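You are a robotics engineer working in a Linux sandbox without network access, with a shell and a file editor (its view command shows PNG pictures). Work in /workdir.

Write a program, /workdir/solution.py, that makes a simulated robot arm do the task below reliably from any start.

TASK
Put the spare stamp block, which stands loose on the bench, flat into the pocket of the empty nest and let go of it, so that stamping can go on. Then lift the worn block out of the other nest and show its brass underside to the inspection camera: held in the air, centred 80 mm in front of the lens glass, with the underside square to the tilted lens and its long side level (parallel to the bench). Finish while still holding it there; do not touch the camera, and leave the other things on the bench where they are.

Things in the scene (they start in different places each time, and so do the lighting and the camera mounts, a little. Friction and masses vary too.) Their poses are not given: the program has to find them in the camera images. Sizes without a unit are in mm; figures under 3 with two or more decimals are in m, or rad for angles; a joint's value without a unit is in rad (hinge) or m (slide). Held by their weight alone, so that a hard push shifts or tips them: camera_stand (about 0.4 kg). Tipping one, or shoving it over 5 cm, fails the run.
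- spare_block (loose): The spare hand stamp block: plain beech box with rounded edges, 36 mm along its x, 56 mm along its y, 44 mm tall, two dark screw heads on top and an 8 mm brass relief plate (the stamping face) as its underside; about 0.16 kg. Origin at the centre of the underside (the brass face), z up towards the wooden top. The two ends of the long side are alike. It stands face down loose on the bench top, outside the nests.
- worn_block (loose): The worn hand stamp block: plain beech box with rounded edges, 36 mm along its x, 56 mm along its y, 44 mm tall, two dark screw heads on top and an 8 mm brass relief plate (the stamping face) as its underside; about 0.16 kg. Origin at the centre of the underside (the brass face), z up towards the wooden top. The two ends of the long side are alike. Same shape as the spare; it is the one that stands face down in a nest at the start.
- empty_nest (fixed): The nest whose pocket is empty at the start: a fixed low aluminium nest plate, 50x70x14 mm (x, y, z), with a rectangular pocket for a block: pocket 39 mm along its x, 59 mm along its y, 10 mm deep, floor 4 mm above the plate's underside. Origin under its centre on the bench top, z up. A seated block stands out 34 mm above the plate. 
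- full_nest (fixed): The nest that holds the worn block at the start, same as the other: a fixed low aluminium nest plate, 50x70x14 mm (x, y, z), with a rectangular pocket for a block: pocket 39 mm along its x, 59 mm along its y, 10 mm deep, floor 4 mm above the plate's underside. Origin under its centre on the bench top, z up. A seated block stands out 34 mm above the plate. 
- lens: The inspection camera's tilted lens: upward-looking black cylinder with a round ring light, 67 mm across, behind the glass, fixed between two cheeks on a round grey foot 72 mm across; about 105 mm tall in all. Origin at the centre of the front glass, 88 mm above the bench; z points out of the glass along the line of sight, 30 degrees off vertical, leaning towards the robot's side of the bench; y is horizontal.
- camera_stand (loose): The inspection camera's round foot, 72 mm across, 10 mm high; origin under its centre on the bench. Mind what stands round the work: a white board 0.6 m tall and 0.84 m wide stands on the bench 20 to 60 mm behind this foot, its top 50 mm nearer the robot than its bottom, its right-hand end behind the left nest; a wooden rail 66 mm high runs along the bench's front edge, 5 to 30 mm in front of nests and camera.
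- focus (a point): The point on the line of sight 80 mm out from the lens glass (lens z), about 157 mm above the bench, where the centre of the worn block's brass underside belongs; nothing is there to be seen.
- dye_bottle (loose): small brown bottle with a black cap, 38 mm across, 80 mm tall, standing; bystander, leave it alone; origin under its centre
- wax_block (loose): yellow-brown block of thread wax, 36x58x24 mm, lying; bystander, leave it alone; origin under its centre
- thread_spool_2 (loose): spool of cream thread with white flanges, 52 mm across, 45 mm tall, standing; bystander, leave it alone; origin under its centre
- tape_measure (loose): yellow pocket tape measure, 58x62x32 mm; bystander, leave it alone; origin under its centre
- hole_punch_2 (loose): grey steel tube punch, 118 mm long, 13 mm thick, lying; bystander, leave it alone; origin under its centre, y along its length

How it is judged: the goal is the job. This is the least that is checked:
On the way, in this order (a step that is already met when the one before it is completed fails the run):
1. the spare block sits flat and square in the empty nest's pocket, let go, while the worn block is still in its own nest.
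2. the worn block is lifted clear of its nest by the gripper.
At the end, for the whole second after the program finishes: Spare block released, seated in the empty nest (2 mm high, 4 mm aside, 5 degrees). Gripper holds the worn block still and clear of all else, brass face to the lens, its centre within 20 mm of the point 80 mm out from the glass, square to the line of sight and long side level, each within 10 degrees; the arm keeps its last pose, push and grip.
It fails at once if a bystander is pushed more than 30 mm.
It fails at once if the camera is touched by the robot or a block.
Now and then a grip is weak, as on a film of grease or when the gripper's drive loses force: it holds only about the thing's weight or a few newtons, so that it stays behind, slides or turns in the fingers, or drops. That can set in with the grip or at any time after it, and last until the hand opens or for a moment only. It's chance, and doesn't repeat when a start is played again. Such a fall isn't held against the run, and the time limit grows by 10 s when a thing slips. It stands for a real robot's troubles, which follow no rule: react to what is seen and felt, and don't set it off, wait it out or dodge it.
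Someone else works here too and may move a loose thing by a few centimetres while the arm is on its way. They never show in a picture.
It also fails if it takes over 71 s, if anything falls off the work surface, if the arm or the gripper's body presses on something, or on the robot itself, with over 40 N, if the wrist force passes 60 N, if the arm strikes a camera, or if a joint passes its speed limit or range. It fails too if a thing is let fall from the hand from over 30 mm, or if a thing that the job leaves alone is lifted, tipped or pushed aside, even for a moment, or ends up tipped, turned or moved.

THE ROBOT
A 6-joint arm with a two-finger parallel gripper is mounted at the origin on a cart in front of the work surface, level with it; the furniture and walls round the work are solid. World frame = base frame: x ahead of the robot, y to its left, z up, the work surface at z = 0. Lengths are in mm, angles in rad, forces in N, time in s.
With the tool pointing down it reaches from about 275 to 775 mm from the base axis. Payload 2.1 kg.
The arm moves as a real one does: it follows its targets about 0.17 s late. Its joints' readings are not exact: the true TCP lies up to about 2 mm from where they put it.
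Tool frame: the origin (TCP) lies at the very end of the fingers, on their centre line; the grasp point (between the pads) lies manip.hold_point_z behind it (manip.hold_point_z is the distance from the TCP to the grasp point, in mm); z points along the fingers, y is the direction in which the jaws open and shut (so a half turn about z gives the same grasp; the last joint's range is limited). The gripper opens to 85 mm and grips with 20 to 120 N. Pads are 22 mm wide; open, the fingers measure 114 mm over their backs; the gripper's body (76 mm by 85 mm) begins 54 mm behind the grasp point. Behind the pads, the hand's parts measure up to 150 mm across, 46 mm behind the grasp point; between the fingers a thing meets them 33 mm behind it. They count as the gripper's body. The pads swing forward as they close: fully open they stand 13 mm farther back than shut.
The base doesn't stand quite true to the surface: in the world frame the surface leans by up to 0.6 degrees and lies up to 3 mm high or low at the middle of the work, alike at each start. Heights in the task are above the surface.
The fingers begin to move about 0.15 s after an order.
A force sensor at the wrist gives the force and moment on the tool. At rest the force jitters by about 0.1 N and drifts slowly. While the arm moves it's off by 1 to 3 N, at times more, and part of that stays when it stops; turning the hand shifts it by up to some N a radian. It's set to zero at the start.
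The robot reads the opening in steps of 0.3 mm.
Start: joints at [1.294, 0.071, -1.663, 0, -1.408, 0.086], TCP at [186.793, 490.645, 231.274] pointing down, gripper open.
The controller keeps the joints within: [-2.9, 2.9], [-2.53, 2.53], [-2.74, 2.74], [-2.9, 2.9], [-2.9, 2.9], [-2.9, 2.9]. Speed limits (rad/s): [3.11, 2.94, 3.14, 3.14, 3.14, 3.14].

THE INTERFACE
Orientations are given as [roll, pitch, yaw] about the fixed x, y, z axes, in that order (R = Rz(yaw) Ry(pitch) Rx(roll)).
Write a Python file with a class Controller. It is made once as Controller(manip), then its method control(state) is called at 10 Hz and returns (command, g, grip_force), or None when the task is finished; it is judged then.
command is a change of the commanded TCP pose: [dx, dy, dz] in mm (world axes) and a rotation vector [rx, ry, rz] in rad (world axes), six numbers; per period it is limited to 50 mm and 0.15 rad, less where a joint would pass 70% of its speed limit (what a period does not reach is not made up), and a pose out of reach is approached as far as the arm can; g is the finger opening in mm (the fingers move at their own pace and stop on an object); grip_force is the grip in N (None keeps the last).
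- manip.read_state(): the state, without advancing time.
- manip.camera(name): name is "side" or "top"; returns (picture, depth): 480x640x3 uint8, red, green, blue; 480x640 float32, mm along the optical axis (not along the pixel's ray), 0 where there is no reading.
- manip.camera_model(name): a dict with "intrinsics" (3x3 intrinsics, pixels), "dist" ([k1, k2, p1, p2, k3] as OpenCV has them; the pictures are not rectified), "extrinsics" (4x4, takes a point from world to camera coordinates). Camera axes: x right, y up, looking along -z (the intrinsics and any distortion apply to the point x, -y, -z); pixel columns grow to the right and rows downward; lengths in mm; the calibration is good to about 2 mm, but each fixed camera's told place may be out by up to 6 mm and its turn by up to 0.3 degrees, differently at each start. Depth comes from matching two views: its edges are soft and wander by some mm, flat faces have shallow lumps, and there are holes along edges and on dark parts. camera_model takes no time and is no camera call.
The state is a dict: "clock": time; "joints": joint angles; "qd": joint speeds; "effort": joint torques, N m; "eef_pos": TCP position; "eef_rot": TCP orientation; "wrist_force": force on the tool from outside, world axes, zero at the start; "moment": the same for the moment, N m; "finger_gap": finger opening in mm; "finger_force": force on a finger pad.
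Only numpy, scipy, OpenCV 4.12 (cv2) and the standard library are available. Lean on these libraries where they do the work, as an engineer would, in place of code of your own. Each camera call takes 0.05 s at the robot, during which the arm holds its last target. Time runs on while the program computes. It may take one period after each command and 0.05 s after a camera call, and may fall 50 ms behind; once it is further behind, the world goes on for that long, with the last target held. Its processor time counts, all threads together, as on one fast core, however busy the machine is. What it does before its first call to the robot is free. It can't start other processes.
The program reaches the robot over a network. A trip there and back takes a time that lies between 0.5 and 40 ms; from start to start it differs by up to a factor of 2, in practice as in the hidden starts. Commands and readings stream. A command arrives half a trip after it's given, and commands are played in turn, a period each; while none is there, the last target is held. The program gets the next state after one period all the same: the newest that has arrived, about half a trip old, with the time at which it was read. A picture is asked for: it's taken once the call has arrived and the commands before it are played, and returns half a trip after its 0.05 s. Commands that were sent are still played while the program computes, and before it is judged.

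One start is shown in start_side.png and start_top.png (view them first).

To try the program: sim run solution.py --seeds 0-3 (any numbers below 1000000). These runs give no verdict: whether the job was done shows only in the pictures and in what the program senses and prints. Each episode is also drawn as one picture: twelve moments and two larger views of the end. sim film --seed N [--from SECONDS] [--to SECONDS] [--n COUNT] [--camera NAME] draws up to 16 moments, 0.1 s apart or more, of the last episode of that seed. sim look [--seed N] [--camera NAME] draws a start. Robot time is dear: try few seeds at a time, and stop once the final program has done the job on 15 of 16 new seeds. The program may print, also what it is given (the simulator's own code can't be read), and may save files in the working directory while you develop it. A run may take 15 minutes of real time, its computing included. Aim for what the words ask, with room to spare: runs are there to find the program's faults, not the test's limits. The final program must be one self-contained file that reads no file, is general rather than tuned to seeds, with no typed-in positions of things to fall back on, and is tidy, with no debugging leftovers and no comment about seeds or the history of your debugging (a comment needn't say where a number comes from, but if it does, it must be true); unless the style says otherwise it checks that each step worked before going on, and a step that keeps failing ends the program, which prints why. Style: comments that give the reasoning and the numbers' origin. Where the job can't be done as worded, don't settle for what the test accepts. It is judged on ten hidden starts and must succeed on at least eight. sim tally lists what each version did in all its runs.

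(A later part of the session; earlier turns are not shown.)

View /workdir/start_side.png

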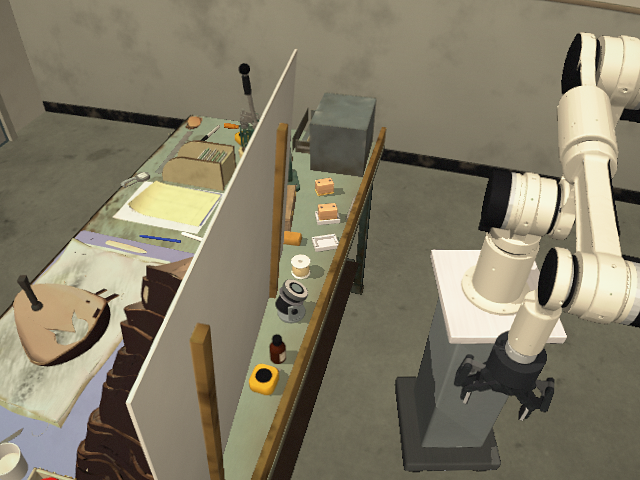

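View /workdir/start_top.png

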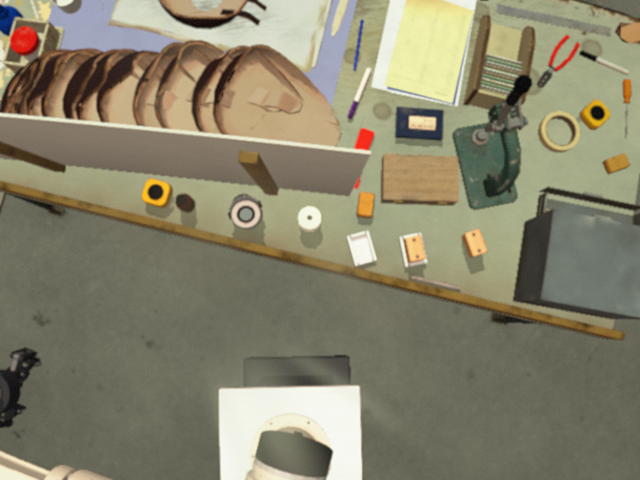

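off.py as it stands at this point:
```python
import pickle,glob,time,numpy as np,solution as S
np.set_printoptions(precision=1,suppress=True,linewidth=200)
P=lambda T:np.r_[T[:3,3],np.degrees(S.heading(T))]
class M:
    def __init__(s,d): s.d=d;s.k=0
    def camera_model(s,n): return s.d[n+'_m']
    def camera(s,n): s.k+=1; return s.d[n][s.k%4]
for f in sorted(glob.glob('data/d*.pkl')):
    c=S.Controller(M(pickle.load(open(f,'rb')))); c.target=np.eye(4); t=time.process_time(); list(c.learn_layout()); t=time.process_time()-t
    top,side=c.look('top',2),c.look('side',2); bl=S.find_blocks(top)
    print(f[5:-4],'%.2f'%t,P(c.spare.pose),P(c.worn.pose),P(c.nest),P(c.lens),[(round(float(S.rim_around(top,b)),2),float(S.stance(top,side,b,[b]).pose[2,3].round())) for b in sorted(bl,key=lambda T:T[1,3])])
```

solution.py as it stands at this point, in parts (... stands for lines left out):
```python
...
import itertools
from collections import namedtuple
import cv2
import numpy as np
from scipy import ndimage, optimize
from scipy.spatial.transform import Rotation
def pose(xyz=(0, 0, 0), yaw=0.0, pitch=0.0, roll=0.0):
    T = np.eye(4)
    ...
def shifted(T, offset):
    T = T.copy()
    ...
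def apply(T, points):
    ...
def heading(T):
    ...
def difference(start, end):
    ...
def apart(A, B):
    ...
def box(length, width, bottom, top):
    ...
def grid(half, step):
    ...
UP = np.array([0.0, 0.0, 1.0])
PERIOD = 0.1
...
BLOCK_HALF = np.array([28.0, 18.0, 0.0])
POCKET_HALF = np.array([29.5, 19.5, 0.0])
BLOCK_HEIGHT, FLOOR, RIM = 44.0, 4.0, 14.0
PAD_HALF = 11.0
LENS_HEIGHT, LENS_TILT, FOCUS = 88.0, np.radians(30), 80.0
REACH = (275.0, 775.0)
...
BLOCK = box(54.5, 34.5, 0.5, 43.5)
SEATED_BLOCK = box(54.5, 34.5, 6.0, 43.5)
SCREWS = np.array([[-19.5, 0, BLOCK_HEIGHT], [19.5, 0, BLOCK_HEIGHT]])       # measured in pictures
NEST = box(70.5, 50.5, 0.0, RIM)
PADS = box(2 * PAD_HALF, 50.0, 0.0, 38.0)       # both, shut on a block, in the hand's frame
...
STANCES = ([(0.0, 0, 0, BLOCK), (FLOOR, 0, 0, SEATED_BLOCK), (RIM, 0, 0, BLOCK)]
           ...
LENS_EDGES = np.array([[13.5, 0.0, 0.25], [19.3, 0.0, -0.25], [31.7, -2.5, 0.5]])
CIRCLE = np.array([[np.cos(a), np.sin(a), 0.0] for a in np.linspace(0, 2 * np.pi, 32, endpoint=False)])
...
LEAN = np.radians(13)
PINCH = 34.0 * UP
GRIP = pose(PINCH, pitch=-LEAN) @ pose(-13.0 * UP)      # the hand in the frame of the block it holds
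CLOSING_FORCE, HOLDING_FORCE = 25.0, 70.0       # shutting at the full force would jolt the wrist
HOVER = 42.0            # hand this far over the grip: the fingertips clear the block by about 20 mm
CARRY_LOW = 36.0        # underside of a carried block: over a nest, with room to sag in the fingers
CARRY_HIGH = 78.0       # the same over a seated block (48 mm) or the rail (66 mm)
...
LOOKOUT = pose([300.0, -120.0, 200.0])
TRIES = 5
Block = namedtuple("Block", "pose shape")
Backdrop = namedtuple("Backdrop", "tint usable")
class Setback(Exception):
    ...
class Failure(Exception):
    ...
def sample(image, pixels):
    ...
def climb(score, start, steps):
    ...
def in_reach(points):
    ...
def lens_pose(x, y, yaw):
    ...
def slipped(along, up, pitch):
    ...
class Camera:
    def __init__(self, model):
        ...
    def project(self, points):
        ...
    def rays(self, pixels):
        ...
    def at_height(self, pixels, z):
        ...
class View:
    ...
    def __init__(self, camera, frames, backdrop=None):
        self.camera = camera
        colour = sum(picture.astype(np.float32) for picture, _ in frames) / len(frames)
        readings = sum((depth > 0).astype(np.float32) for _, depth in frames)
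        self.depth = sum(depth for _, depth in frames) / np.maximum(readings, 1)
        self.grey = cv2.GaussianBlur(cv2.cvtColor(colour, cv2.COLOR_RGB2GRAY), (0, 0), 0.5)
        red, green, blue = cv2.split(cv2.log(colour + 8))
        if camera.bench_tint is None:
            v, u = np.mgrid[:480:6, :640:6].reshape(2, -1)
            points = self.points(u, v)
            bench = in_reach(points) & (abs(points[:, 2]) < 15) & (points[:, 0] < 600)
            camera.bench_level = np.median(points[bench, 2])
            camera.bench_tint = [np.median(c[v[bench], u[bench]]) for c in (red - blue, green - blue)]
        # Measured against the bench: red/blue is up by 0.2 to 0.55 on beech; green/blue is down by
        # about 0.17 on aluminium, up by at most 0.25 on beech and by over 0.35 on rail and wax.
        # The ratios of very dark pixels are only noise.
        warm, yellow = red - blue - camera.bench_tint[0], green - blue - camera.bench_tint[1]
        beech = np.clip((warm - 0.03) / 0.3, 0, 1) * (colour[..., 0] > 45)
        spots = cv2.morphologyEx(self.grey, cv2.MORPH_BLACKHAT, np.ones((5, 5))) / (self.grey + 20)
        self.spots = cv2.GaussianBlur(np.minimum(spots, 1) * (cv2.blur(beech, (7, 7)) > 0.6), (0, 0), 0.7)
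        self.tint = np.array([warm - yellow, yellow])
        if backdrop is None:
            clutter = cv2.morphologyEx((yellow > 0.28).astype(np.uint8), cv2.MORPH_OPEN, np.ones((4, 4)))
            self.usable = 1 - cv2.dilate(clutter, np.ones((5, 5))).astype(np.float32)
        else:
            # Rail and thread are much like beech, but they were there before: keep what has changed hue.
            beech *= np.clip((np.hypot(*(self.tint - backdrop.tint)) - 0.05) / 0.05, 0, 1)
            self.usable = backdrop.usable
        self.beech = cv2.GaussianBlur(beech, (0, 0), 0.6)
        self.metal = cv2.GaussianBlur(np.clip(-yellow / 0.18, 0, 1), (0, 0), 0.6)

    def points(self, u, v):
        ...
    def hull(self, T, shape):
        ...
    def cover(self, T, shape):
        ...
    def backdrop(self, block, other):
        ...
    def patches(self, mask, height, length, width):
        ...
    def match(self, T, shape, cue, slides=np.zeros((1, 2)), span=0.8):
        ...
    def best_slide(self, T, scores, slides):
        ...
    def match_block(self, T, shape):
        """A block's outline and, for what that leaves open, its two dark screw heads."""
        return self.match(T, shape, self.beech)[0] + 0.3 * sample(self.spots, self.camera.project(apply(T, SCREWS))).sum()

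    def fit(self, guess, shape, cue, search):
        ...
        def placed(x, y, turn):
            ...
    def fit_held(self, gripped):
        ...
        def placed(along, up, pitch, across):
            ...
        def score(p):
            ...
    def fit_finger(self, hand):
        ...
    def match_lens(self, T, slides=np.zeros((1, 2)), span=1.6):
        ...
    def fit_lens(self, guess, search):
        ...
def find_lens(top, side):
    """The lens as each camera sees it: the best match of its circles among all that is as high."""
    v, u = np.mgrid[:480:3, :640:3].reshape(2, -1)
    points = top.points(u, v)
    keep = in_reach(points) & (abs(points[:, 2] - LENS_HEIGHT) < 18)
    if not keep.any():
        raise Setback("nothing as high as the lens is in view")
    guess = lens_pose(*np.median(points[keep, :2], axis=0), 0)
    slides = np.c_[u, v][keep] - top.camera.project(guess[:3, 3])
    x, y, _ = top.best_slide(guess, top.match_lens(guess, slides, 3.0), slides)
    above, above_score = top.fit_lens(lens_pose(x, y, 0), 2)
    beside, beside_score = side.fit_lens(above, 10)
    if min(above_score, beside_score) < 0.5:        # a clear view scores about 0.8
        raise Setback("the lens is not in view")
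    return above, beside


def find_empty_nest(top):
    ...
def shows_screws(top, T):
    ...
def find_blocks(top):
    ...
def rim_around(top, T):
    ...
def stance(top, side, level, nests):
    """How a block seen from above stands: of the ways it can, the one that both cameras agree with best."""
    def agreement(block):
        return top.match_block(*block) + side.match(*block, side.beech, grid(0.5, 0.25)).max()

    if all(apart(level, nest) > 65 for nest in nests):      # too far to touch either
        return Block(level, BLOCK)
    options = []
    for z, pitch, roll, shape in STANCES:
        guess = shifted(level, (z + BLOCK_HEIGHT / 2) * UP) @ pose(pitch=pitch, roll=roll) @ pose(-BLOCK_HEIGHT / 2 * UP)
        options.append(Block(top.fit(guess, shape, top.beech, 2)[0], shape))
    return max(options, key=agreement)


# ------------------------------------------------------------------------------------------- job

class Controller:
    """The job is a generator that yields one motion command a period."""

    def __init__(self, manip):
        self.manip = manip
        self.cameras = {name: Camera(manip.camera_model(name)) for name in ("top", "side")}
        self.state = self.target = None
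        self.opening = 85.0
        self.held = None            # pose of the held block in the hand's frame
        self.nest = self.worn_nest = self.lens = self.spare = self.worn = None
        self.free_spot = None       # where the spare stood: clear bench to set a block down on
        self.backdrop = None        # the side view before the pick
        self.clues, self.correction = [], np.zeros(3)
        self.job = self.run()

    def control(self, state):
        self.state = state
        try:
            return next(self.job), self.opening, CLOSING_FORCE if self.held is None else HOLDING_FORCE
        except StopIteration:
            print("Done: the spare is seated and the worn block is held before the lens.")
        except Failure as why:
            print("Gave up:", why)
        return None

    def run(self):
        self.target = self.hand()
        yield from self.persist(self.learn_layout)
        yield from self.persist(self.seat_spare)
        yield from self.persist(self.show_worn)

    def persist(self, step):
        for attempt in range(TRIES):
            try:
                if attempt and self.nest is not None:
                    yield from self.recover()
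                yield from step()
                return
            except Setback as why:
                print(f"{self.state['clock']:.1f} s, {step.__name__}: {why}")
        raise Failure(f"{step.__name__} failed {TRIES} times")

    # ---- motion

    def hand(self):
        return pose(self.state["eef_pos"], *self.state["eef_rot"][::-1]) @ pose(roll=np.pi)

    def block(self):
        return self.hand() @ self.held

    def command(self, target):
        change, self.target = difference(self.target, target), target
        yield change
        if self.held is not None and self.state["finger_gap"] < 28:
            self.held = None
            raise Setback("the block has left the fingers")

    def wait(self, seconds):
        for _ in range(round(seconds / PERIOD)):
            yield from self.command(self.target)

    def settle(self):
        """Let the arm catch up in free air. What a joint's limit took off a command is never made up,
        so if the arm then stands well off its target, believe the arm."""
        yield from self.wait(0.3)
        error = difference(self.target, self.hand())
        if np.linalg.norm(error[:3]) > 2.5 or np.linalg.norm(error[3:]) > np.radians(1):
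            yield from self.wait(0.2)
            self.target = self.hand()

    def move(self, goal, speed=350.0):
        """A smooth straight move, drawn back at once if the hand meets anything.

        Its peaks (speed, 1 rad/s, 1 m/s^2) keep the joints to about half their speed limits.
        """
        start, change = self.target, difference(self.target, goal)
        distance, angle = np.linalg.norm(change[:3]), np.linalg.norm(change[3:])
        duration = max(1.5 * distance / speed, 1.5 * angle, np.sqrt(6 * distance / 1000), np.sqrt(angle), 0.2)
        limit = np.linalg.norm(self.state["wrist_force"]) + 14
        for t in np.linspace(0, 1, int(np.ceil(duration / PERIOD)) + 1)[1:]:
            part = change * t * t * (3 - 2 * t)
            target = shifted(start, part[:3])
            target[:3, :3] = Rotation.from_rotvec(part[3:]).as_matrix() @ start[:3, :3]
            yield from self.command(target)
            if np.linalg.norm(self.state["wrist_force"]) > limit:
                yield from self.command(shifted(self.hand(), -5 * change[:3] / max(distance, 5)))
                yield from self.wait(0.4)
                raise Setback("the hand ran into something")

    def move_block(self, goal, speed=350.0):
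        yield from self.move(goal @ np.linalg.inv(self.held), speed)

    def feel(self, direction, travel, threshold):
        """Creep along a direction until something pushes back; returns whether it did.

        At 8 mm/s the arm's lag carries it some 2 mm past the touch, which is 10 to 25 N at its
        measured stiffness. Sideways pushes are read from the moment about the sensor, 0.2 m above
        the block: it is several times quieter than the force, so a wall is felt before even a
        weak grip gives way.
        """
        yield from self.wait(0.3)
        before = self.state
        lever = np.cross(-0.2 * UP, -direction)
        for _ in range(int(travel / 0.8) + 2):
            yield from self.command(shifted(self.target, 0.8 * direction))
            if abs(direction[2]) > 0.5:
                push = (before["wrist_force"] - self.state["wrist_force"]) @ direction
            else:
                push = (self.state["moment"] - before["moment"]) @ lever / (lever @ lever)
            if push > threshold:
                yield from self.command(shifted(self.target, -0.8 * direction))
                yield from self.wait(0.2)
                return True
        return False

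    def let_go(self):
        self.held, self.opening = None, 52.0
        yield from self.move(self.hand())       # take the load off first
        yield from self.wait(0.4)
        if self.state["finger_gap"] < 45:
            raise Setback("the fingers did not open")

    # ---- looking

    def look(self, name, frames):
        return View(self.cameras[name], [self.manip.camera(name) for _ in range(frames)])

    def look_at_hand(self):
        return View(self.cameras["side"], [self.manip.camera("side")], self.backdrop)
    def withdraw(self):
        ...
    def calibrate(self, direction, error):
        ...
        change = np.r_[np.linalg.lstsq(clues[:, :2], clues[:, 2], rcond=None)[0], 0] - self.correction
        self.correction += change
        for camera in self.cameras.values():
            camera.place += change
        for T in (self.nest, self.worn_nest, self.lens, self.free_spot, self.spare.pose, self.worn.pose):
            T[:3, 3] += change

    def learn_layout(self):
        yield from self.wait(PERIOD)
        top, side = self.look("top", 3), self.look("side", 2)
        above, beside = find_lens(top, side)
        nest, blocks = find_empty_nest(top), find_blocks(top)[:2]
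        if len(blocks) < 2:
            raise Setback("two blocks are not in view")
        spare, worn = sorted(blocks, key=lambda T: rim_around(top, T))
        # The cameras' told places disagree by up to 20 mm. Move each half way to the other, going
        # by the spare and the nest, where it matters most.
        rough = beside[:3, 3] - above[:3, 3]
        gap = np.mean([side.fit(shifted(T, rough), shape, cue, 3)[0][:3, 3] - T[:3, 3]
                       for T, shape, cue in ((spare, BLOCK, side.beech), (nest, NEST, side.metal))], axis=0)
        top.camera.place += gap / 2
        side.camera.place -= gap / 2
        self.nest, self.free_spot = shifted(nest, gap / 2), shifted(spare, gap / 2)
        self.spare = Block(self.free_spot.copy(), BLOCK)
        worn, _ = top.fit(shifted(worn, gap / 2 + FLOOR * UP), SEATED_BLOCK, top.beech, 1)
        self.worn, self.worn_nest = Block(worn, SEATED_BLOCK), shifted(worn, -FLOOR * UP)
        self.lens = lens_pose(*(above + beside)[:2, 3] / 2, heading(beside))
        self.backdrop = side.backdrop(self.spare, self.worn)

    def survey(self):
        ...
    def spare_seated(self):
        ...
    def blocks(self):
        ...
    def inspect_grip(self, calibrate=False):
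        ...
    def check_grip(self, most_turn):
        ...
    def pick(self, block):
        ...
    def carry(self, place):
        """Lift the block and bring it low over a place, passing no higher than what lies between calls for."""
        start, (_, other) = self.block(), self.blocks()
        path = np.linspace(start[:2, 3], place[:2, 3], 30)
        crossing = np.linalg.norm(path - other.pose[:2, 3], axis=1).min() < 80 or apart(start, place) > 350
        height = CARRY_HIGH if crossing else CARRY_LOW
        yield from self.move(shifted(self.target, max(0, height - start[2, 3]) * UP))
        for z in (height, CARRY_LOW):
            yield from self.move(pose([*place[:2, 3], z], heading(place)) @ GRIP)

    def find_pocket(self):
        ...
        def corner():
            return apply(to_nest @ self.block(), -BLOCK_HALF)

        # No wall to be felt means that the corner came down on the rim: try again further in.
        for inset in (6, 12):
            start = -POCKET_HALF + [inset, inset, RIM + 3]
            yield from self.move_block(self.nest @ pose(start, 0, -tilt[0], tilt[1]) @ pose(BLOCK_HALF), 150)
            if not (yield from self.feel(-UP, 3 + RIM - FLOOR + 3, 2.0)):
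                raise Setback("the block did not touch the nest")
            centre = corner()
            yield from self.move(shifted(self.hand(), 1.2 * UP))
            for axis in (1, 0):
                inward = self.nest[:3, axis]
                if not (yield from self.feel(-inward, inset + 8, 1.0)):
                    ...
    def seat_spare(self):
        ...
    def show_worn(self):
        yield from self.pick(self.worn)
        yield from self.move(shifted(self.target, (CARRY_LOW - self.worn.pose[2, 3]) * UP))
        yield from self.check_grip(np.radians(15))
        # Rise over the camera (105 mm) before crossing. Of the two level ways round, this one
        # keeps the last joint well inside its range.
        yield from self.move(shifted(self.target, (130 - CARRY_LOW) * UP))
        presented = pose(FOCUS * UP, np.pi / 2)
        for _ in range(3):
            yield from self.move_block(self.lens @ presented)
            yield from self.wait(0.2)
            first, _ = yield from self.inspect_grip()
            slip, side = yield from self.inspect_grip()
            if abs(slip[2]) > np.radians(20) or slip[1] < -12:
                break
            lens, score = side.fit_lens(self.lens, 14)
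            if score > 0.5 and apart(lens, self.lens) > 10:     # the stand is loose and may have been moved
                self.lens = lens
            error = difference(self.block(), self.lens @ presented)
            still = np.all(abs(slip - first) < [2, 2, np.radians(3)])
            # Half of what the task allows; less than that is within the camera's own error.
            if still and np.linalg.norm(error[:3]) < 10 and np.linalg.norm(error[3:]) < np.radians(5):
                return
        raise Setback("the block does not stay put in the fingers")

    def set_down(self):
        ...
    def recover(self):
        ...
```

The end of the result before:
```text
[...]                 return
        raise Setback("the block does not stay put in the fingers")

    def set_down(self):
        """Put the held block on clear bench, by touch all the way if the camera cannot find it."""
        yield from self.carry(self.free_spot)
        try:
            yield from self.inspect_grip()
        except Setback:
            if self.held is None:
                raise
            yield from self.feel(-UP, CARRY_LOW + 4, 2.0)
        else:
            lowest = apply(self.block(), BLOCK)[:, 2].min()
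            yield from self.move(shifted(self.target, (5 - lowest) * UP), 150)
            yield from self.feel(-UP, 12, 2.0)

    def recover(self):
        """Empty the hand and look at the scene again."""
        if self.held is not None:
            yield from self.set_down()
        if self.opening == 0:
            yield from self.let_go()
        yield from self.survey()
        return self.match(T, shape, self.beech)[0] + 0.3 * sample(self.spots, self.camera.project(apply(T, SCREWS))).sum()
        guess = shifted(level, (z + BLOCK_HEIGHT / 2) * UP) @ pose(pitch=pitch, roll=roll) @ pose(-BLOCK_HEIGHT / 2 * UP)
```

```bash
cd /workdir; python3 - <<'E'
import pickle,glob,numpy as np
np.set_printoptions(precision=1,suppress=True,linewidth=220)
for f in sorted(glob.glob('rec/r*.pkl')):
    L=pickle.load(open(f,'rb'))['log']; i=1; n=0
    while i<len(L):
        d=(L[i][1]-L[i-1][1])[:3,3]
        if abs(np.linalg.norm(d)-.8)<1e-6 and abs(d[2])<1e-6 and np.allclose(L[i-1][1],L[i-2][1]):
            lev=np.cross([0,0,-.2],-d/.8); j=i; o=[]
            while np.allclose((L[j][1]-L[j-1][1])[:3,3],d): j+=1; o.append((L[j][0]['moment']-L[i][0]['moment'])@lev/(lev@lev))
            n+=1
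            if n<3: print(f[4:10],np.array(o))
            i=j+3
        i+=1
E
```

```text
r22221 [ 0.   0.   0.  -0.  -0.  -0.   0.   0.   0.   2.4]
r22221 [-0.  -0.1 -0.  -0.  -0.  -0.  -0.1 -0.1  2.6]
r24530 [-0.1 -0.  -0.   0.  -0.  -0.1  0.  -0.  -0.   4. ]
r24530 [ 0.1  0.   0.1 -0.   0.   0.  -0.  -0.   3.4]
r44299 [ 0.   0.   0.   0.  -0.   0.   0.   0.   2.3]
r44299 [0.  0.1 0.1 0.1 0.  0.1 0.  0.  1.9]
r44713 [ 0.   0.   0.  -0.  -0.   0.   0.   0.1  0.1 -0.   0.1  0.   2.7]
r44713 [ 0.  -0.  -0.  -0.  -0.  -0.  -0.1 -0.   1.9]
r48387 [-0.   0.1 -0.   0.1  0.   0.  -0.  -0.  -0.  -0.   2.7]
r48387 [ 0.1  0.   0.   0.   0.  -0.  -0.  -0.  -0.  -0.1 -0.   2.3]
r53218 [0.  0.1 0.1 0.1 0.1 0.1 2.7]
r53218 [ 0.  -0.1 -0.  -0.   0.  -0.  -0.  -0.1  0.   2.6]
r53372 [ 0.  -0.  -0.   0.   0.   0.   0.1  0.   0.1  2.2]
r53372 [ 0.   0.1  0.   0.   0.  -0.   0.   0.1  0.   1.4]
r53850 [0.  0.1 0.1 0.  0.  0.  0.  0.  0.  0.  3.7]
r53850 [0.  0.1 0.  0.  0.  0.  0.  0.  2.6]
r55982 [-0.   0.  -0.  -0.  -0.  -0.  -0.   0.  -0.1  2.1]
r55982 [-0.  -0.  -0.  -0.   0.   0.  -0.   0.   0.  -0.   1.7]
r57373 [0.1 0.1 0.  0.1 0.  0.  0.  0.1 2.9]
r57373 [0.1 0.  0.1 0.  0.  0.  0.  0.1 1.7]
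r63632 [-0.   0.   0.  -0.   0.1  0.   0.1  1.3]
r63632 [ 0.   0.   0.  -0.  -0.  -0.1 -0.  -0.  -0.  -0.   2.9]
r77769 [-0.  -0.   0.   0.   0.1  0.1  0.1  0.1  0.1  0.   2. ]
r77769 [ 0.  -0.   0.  -0.   0.  -0.  -0.1 -0.   0.  -0.   3.9]
r80838 [ 0.   0.   0.1  0.   0.1  0.1  0.1  0.1 -0.   3.7]
r80838 [ 0.  -0.   0.  -0.  -0.1 -0.1 -0.  -0.   2. ]
r83021 [-0.  -0.   0.  -0.  -0.  -0.  -0.1 -0.   0.2  4.7]
r83021 [ 0.  -0.   0.1  0.   0.   0.   0.1 -0.   0.   0.   4. ]
r94560 [-0.1  0.  -0.  -0.  -0.  -0.1 -0.1 -0.   2.2]
r94560 [ 0.   0.   0.  -0.  -0.  -0.  -0.1 -0.   0.4  4.3]
r95168 [-0.   0.   0.1 -0.  -0.   0.   0.   0.  -0.   0.   1.9]
r95168 [0.  0.  0.  0.  0.  0.1 0.  0.  0.1 0.4 4.7]
```

```bash
cd /workdir; python3 - <<'E'
exec(open('ed.py').read())
rep("inset + 8, 1.0)","inset + 8, 0.5)")
rep("""the block: it is several times quieter than the force, so a wall is felt before even a
        weak grip gives way.""","""the block: that is good to about 0.15 N, so a wall can be felt with less force than it
        takes to shift the block in a weak grip.""")
between("    def let_go","    # ---- looking",'''    def let_go(self):
        """Open just enough to clear a block, however it was caught, and take the load off the arm."""
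        self.held, self.opening = None, min(85.0, max(self.state["finger_gap"], 36.0) + 16)
        yield from self.move(self.hand())
        yield from self.wait(0.4)
        if self.state["finger_gap"] < self.opening - 7:
            raise Setback("the fingers did not open")

''')
rep("""            # Half of what the task allows; less than that is within the camera's own error.
            if still and np.linalg.norm(error[:3]) < 10""","""            # At most half of what the task allows, and just over the error of the measurement itself.
            if still and np.linalg.norm(error[:3]) < 8""")
rep("            bench = in_reach(points) & (abs(points[:, 2]) < 15) & (points[:, 0] < 600)\n","            bench = in_reach(points) & (abs(points[:, 2]) < 15) & (points[:, 0] < 600)      # farther back it is littered\n".replace("      # farther back it is littered","   # its bare front"))
rep("""        return self.match(T, shape, self.beech)[0] + 0.3 * sample(self.spots, self.camera.project(apply(T, SCREWS))).sum()
""","""        screws = sample(self.spots, self.camera.project(apply(T, SCREWS))).sum()
        return self.match(T, shape, self.beech)[0] + 0.3 * screws
""")
rep("""        guess = shifted(level, (z + BLOCK_HEIGHT / 2) * UP) @ pose(pitch=pitch, roll=roll) @ pose(-BLOCK_HEIGHT / 2 * UP)
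""","""        guess = level @ pose(z * UP + middle, 0, pitch, roll) @ pose(-middle)
""")
rep("    options = []\n","    options, middle = [], BLOCK_HEIGHT / 2 * UP\n")
rep("min(above_score, beside_score) < 0.5:","min(above_score, beside_score) < 0.45:")
rep("""        \"\"\"Lift the block and bring it low over a place, passing no higher than what lies between calls for.\"\"\"
""","""        \"\"\"Lift the block and bring it low over a place.

        It goes high only past the other block, or on the long way back from the camera: a block
        that slips from low down is likely to land on its face.
        \"\"\"
""")
rep("""    def persist(self, step):
""","""    def persist(self, step):
        \"\"\"Try a step until it works. Once the layout is known, each new try starts with a fresh look.\"\"\"
""")
rep("""    def learn_layout(self):
""","""    def learn_layout(self):
        \"\"\"Find everything from the start pose. The worn block is the one with a nest's rim round it.\"\"\"
""")
save()
E
awk 'length>120' solution.py; sed -n 295,400p solution.py; OMP_NUM_THREADS=1 python3 off.py | wc -l; sim run solution.py --seeds 200-207
```

```text
            areas = cv2.matchTemplate(votes, cover.astype(np.float32), cv2.TM_CCORR) / cover.sum()
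            best = (sample(areas, 18 + offsets @ per_mm) - 0.002 * np.linalg.norm(offsets, axis=1)).argmax()
            starts.append([*offsets[best], pitch, 0])
        starts = [np.zeros(4), *sorted(starts, key=score)[-2:]]
        best, _ = max((climb(score, start, [2, 2, 0.08, 2]) for start in starts), key=lambda fit: fit[1])
        return best[:3], self.match(placed(*best), BLOCK, self.beech)[0]

    def fit_finger(self, hand):
        """How far along the hand's x the near pad shows from where it should, and how clearly.

        The pad cuts a dark stripe of known width out of the block's beech face.
        """
        side = np.sign((self.camera.place - hand[:3, 3]) @ hand[:3, 1])
        across = np.arange(-30, 30.1, 0.25)
        points = np.array([[x, side * (BLOCK_HALF[1] + 3.5), z] for z in (7, 10, 13, 16) for x in across])
        profile = sample(self.beech, self.camera.project(apply(hand, points))).reshape(4, -1).mean(axis=0)
        offsets = np.arange(-14, 14.1, 0.25)
        scores = sum(np.interp(offsets + edge * (PAD_HALF + 3), across, profile)
                     - np.interp(offsets + edge * (PAD_HALF - 3), across, profile) for edge in (-1, 1)) / 2
        return offsets[scores.argmax()], scores.max()

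    def match_lens(self, T, slides=np.zeros((1, 2)), span=1.6):
        rings = np.array([[CIRCLE * (r + side * span) + z * UP for r, z, _ in LENS_EDGES] for side in (-1, 1)])
        pixels = self.camera.project(apply(T, rings)).reshape(2, len(LENS_EDGES), 1, -1, 2)
        inside, outside = sample(self.grey, pixels + slides[:, None])
        return LENS_EDGES[:, 2] @ np.tanh((inside - outside) / 60).mean(axis=-1)

    def fit_lens(self, guess, search):
        slides = grid(search, 1.0)
        x, y, _ = self.best_slide(guess, self.match_lens(guess, slides, 2.5), slides)
        found, score = climb(lambda p: self.match_lens(lens_pose(*p))[0], [x, y, heading(guess)], [2, 2, 0.2])
        return lens_pose(*found), score


def find_lens(top, side):
    """The lens as each camera sees it: the best match of its circles among all that is as high."""
    v, u = np.mgrid[:480:3, :640:3].reshape(2, -1)
    points = top.points(u, v)
    keep = in_reach(points) & (abs(points[:, 2] - LENS_HEIGHT) < 18)
    if not keep.any():
        raise Setback("nothing as high as the lens is in view")
    guess = lens_pose(*np.median(points[keep, :2], axis=0), 0)
    slides = np.c_[u, v][keep] - top.camera.project(guess[:3, 3])
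    x, y, _ = top.best_slide(guess, top.match_lens(guess, slides, 3.0), slides)
    above, above_score = top.fit_lens(lens_pose(x, y, 0), 2)
    beside, beside_score = side.fit_lens(above, 10)
    if min(above_score, beside_score) < 0.45:        # a clear view scores about 0.8
        raise Setback("the lens is not in view")
    return above, beside


def find_empty_nest(top):
    fits = [top.fit(T, NEST, top.metal, 2) for T in top.patches(top.metal > 0.45, (-10, 22), (56, 84), (38, 64))]
    if not fits:
        raise Setback("no empty nest is in view")
    return max(fits, key=lambda fit: fit[1])[0]


def shows_screws(top, T):
    """Whether the two screw heads are on top: they are 20 % or more darker than the wood between."""
    near = np.c_[grid(4, 1.0) * [1, 2], np.zeros(81)]
    first, second, wood = (sample(top.grey, top.camera.project(apply(T, near + spot)))
                           for spot in (*SCREWS, BLOCK_HEIGHT * UP))
    return max(first.min(), second.min()) < 0.88 * np.median(wood)


def find_blocks(top):
    """The upright blocks, as if they stood on the bench, best match first."""
    mask = (top.beech > 0.33) & (top.usable > 0)
    fits = [top.fit(T, BLOCK, top.beech, 2) for T in top.patches(mask, (28, 75), (46, 78), (26, 64))]
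    return [T for T, score in sorted(fits, key=lambda fit: -fit[1]) if score > 0.15 and shows_screws(top, T)]


def rim_around(top, T):
    """How much aluminium shows where a nest's rim would be if the block were seated."""
    ring = np.array([[x, y, RIM] for x, y in itertools.product(np.linspace(-32, 32, 9), (-22, 22))])
    return sample(top.metal, top.camera.project(apply(T, ring))).mean()


def stance(top, side, level, nests):
    """How a block seen from above stands: of the ways it can, the one that both cameras agree with best."""
    def agreement(block):
        return top.match_block(*block) + side.match(*block, side.beech, grid(0.5, 0.25)).max()

    if all(apart(level, nest) > 65 for nest in nests):      # too far to touch either
        return Block(level, BLOCK)
    options, middle = [], BLOCK_HEIGHT / 2 * UP
    for z, pitch, roll, shape in STANCES:
        guess = level @ pose(z * UP + middle, 0, pitch, roll) @ pose(-middle)
        options.append(Block(top.fit(guess, shape, top.beech, 2)[0], shape))
    return max(options, key=agreement)


# ------------------------------------------------------------------------------------------- job

class Controller:
    """The job is a generator that yields one motion command a period."""

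    def __init__(self, manip):
        self.manip = manip
        self.cameras = {name: Camera(manip.camera_model(name)) for name in ("top", "side")}
        self.state = self.target = None
        self.opening = 85.0
        self.held = None            # pose of the held block in the hand's frame
        self.nest = self.worn_nest = self.lens = self.spare = self.worn = None
        self.free_spot = None       # where the spare stood: clear bench to set a block down on
22
seed 200: ran (30.69 s, 0.15 s of it while the program computed)
  peaks (forces smoothed over 0.04 s; joint_speed as a share of its limit): {'wrist_N': 18.89, 'joint_speed': 0.42}
  printed:
    Done: the spare is seated and the worn block is held before the lens.
seed 201: ran (31.08 s, 0.05 s of it while the program computed)
  peaks (forces smoothed over 0.04 s; joint_speed as a share of its limit): {'wrist_N': 16.1, 'joint_speed': 0.45}
  printed:
    Done: the spare is seated and the worn block is held before the lens.
seed 202: ran (30.7 s, 0.05 s of it while the program computed)
  peaks (forces smoothed over 0.04 s; joint_speed as a share of its limit): {'wrist_N': 19.41, 'joint_speed': 0.45}
  printed:
    Done: the spare is seated and the worn block is held before the lens.
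seed 203: ran (36.43 s, 0.05 s of it while the program computed)
  peaks (forces smoothed over 0.04 s; joint_speed as a share of its limit): {'wrist_N': 21.38, 'joint_speed': 0.46}; upsets: ['spare_block was moved 23 mm at 3.1 s']
  printed:
    4.6 s, seat_spare: the block is no longer where it was
    Done: the spare is seated and the worn block is held before the lens.
seed 204: ran (30.4 s, 0.06 s of it while the program computed)
  peaks (forces smoothed over 0.04 s; joint_speed as a share of its limit): {'wrist_N': 20.4, 'joint_speed': 0.48}
  printed:
    Done: the spare is seated and the worn block is held before the lens.
seed 205: ran (35.58 s, 0.05 s of it while the program computed)
  peaks (forces smoothed over 0.04 s; joint_speed as a share of its limit): {'wrist_N': 18.94, 'joint_speed': 0.45}; upsets: ['spare_block was moved 21 mm at 2.9 s']
  printed:
    4.5 s, seat_spare: the block is no longer where it was
    Done: the spare is seated and the worn block is held before the lens.
seed 206: ran (35.43 s, 0.16 s of it while the program computed)
  peaks (forces smoothed over 0.04 s; joint_speed as a share of its limit): {'wrist_N': 15.59, 'joint_speed': 0.5}; upsets: ['spare_block was moved 22 mm at 3.0 s']
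  printed:
    4.5 s, seat_spare: the block is no longer where it was
    Done: the spare is seated and the worn block is held before the lens.
seed 207: ran (35.83 s, 0.1 s of it while the program computed)
  peaks (forces smoothed over 0.04 s; joint_speed as a share of its limit): {'wrist_N': 22.4, 'joint_speed': 0.42}; upsets: ['spare_block was moved 16 mm at 2.9 s']
  printed:
    4.7 s, seat_spare: the block is no longer where it was
    Done: the spare is seated and the worn block is held before the lens.
seed 200 drawn, picture: /workdir/pics/film_55_200.png
seed 201 drawn, picture: /workdir/pics/film_55_201.png
seed 202 drawn, picture: /workdir/pics/film_55_202.png
seed 203 drawn, picture: /workdir/pics/film_55_203.png
seed 204 drawn, picture: /workdir/pics/film_55_204.png
seed 205 drawn, picture: /workdir/pics/film_55_205.png
seed 206 drawn, picture: /workdir/pics/film_55_206.png
seed 207 drawn, picture: /workdir/pics/film_55_207.png
8 run
```

```bash
cd /workdir; sim run solution.py --seeds 208-215 | grep -v drawn; python3 - <<'E'
import cv2,glob,numpy as np
t=[]
for s in range(200,216):
    I=cv2.imread(sorted(glob.glob(f'pics/film_*_{s}.png'))[-1])
    a=cv2.resize(I[830:960,180:440],None,fx=2.3,fy=2.3,interpolation=cv2.INTER_CUBIC); b=cv2.resize(I[860:990,840:960],None,fx=2.3,fy=2.3,interpolation=cv2.INTER_CUBIC)
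    x=np.hstack([a,b]); cv2.putText(x,str(s),(5,20),0,.7,(0,255,255),2); t.append(x)
for n,k in(('a',0),('b',8)): cv2.imwrite(n+'.png',np.vstack([np.hstack(t[i:i+2]) for i in range(k,k+8,2)]))
E
sim tally | tail -4
```

View /workdir/a.png

View /workdir/b.png

```text
seed 208: ran (29.82 s, 0.05 s of it while the program computed)
  peaks (forces smoothed over 0.04 s; joint_speed as a share of its limit): {'wrist_N': 18.07, 'joint_speed': 0.49}
  printed:
    Done: the spare is seated and the worn block is held before the lens.
seed 209: ran (30.75 s)
  peaks (forces smoothed over 0.04 s; joint_speed as a share of its limit): {'wrist_N': 20.67, 'joint_speed': 0.44}
  printed:
    Done: the spare is seated and the worn block is held before the lens.
seed 210: ran (36.21 s, 0.07 s of it while the program computed)
  peaks (forces smoothed over 0.04 s; joint_speed as a share of its limit): {'wrist_N': 21.9, 'joint_speed': 0.43}; upsets: ['spare_block was moved 23 mm at 3.0 s']
  printed:
    4.6 s, seat_spare: the block is no longer where it was
    Done: the spare is seated and the worn block is held before the lens.
seed 211: ran (43.63 s, 0.05 s of it while the program computed)
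  peaks (forces smoothed over 0.04 s; joint_speed as a share of its limit): {'wrist_N': 20.08, 'joint_speed': 0.47}; upsets: ['spare_block was moved 22 mm at 3.0 s']
  printed:
    4.6 s, seat_spare: the block is no longer where it was
    12.6 s, seat_spare: the block has left the fingers
    Done: the spare is seated and the worn block is held before the lens.
seed 212: ran (30.9 s, 0.05 s of it while the program computed)
  peaks (forces smoothed over 0.04 s; joint_speed as a share of its limit): {'wrist_N': 17.79, 'joint_speed': 0.47}
  printed:
    Done: the spare is seated and the worn block is held before the lens.
seed 213: ran (31.66 s, 0.1 s of it while the program computed)
  peaks (forces smoothed over 0.04 s; joint_speed as a share of its limit): {'wrist_N': 16.27, 'joint_speed': 0.47}
  printed:
    Done: the spare is seated and the worn block is held before the lens.
seed 214: ran (35.46 s, 0.1 s of it while the program computed)
  peaks (forces smoothed over 0.04 s; joint_speed as a share of its limit): {'wrist_N': 16.26, 'joint_speed': 0.43}; upsets: ['spare_block was moved 24 mm at 2.9 s']
  printed:
    4.7 s, seat_spare: the block is no longer where it was
    Done: the spare is seated and the worn block is held before the lens.
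seed 215: ran (43.7 s, 0.05 s of it while the program computed)
  peaks (forces smoothed over 0.04 s; joint_speed as a share of its limit): {'wrist_N': 16.66, 'joint_speed': 0.47}; upsets: ['spare_block was moved 25 mm at 2.8 s']
  printed:
    4.5 s, seat_spare: the block is no longer where it was
    11.7 s, seat_spare: the block has left the fingers
    Done: the spare is seated and the worn block is held before the lens.
8 run
version 9, devC.py: 1 runs, on seeds 104; peak wrist force 15 N, highest fall 2 mm, largest shift of a thing to be left alone 0 mm
version 10, devA.py: 1 runs, on seeds 100; peak wrist force 16 N, highest fall 3 mm, largest shift of a thing to be left alone 0 mm
version 11, devB.py: 1 runs, on seeds 101; peak wrist force 21 N, highest fall 3 mm, largest shift of a thing to be left alone 0 mm
version 12, solution.py as it stands: 16 runs, on seeds 200-215; peak wrist force 22 N, highest fall 4 mm, largest shift of a thing to be left alone 0 mm
```

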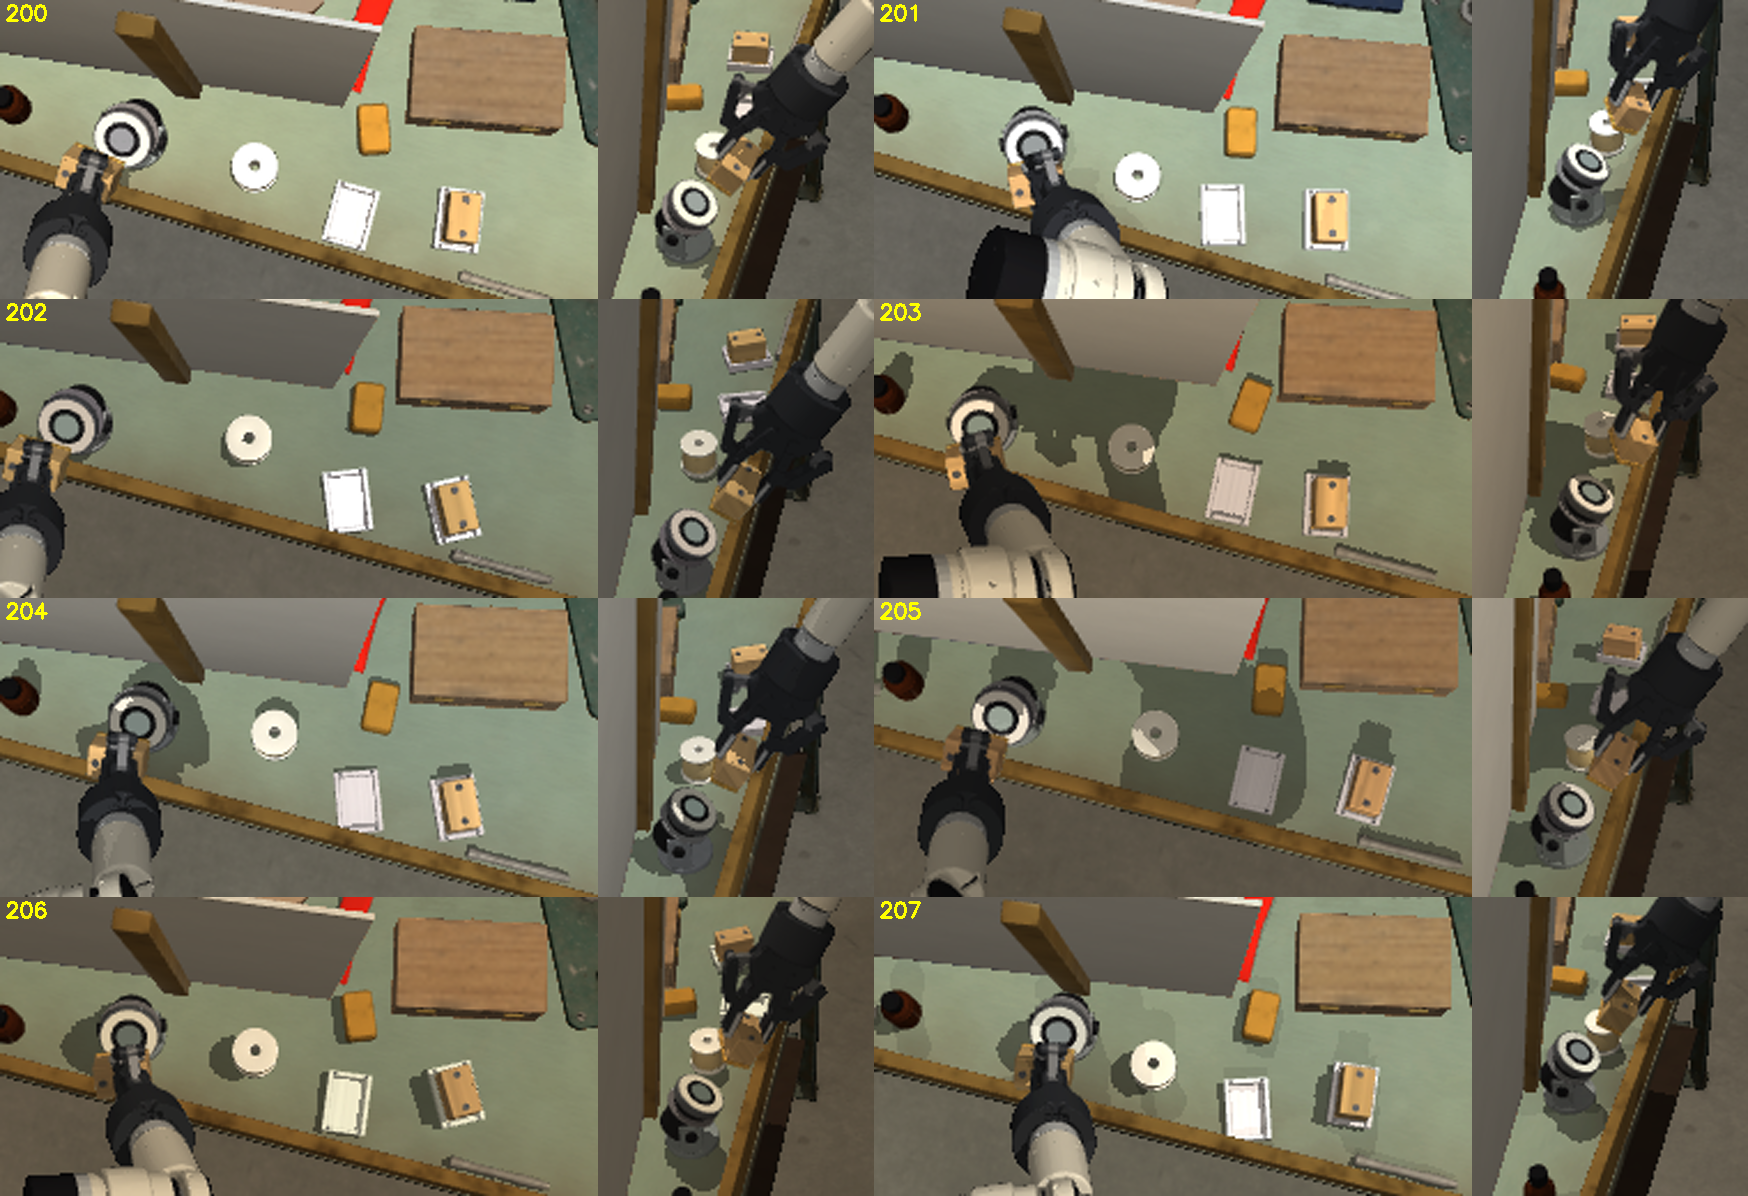

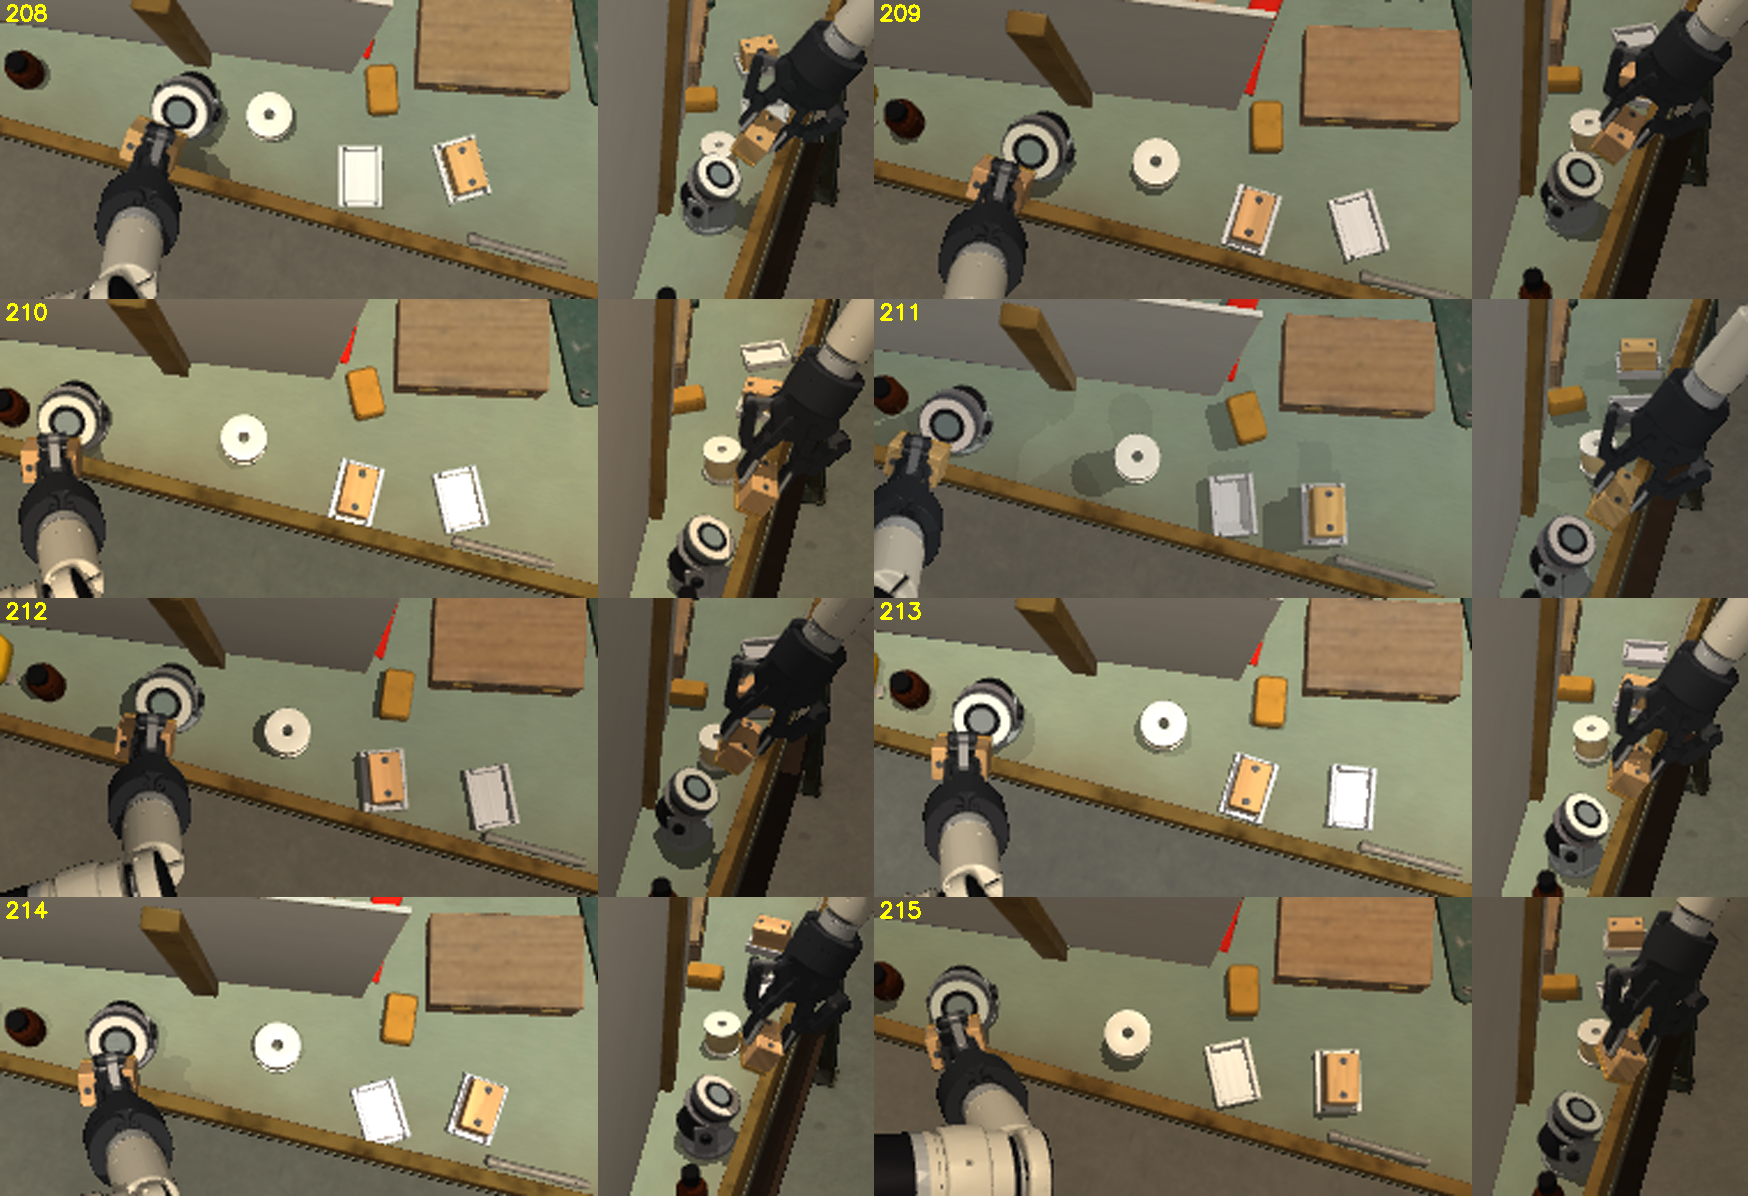

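```bash
cd /workdir; find . -maxdepth 1 -name '*.py' ! -name solution.py -delete; rm -rf rec data __pycache__ a.png b.png run1.txt; ls; sim tally | tail -1
```

```text
pics
solution.py
start_side.png
start_top.png
version 12, solution.py as it stands: 16 runs, on seeds 200-215; peak wrist force 22 N, highest fall 4 mm, largest shift of a thing to be left alone 0 mm
```

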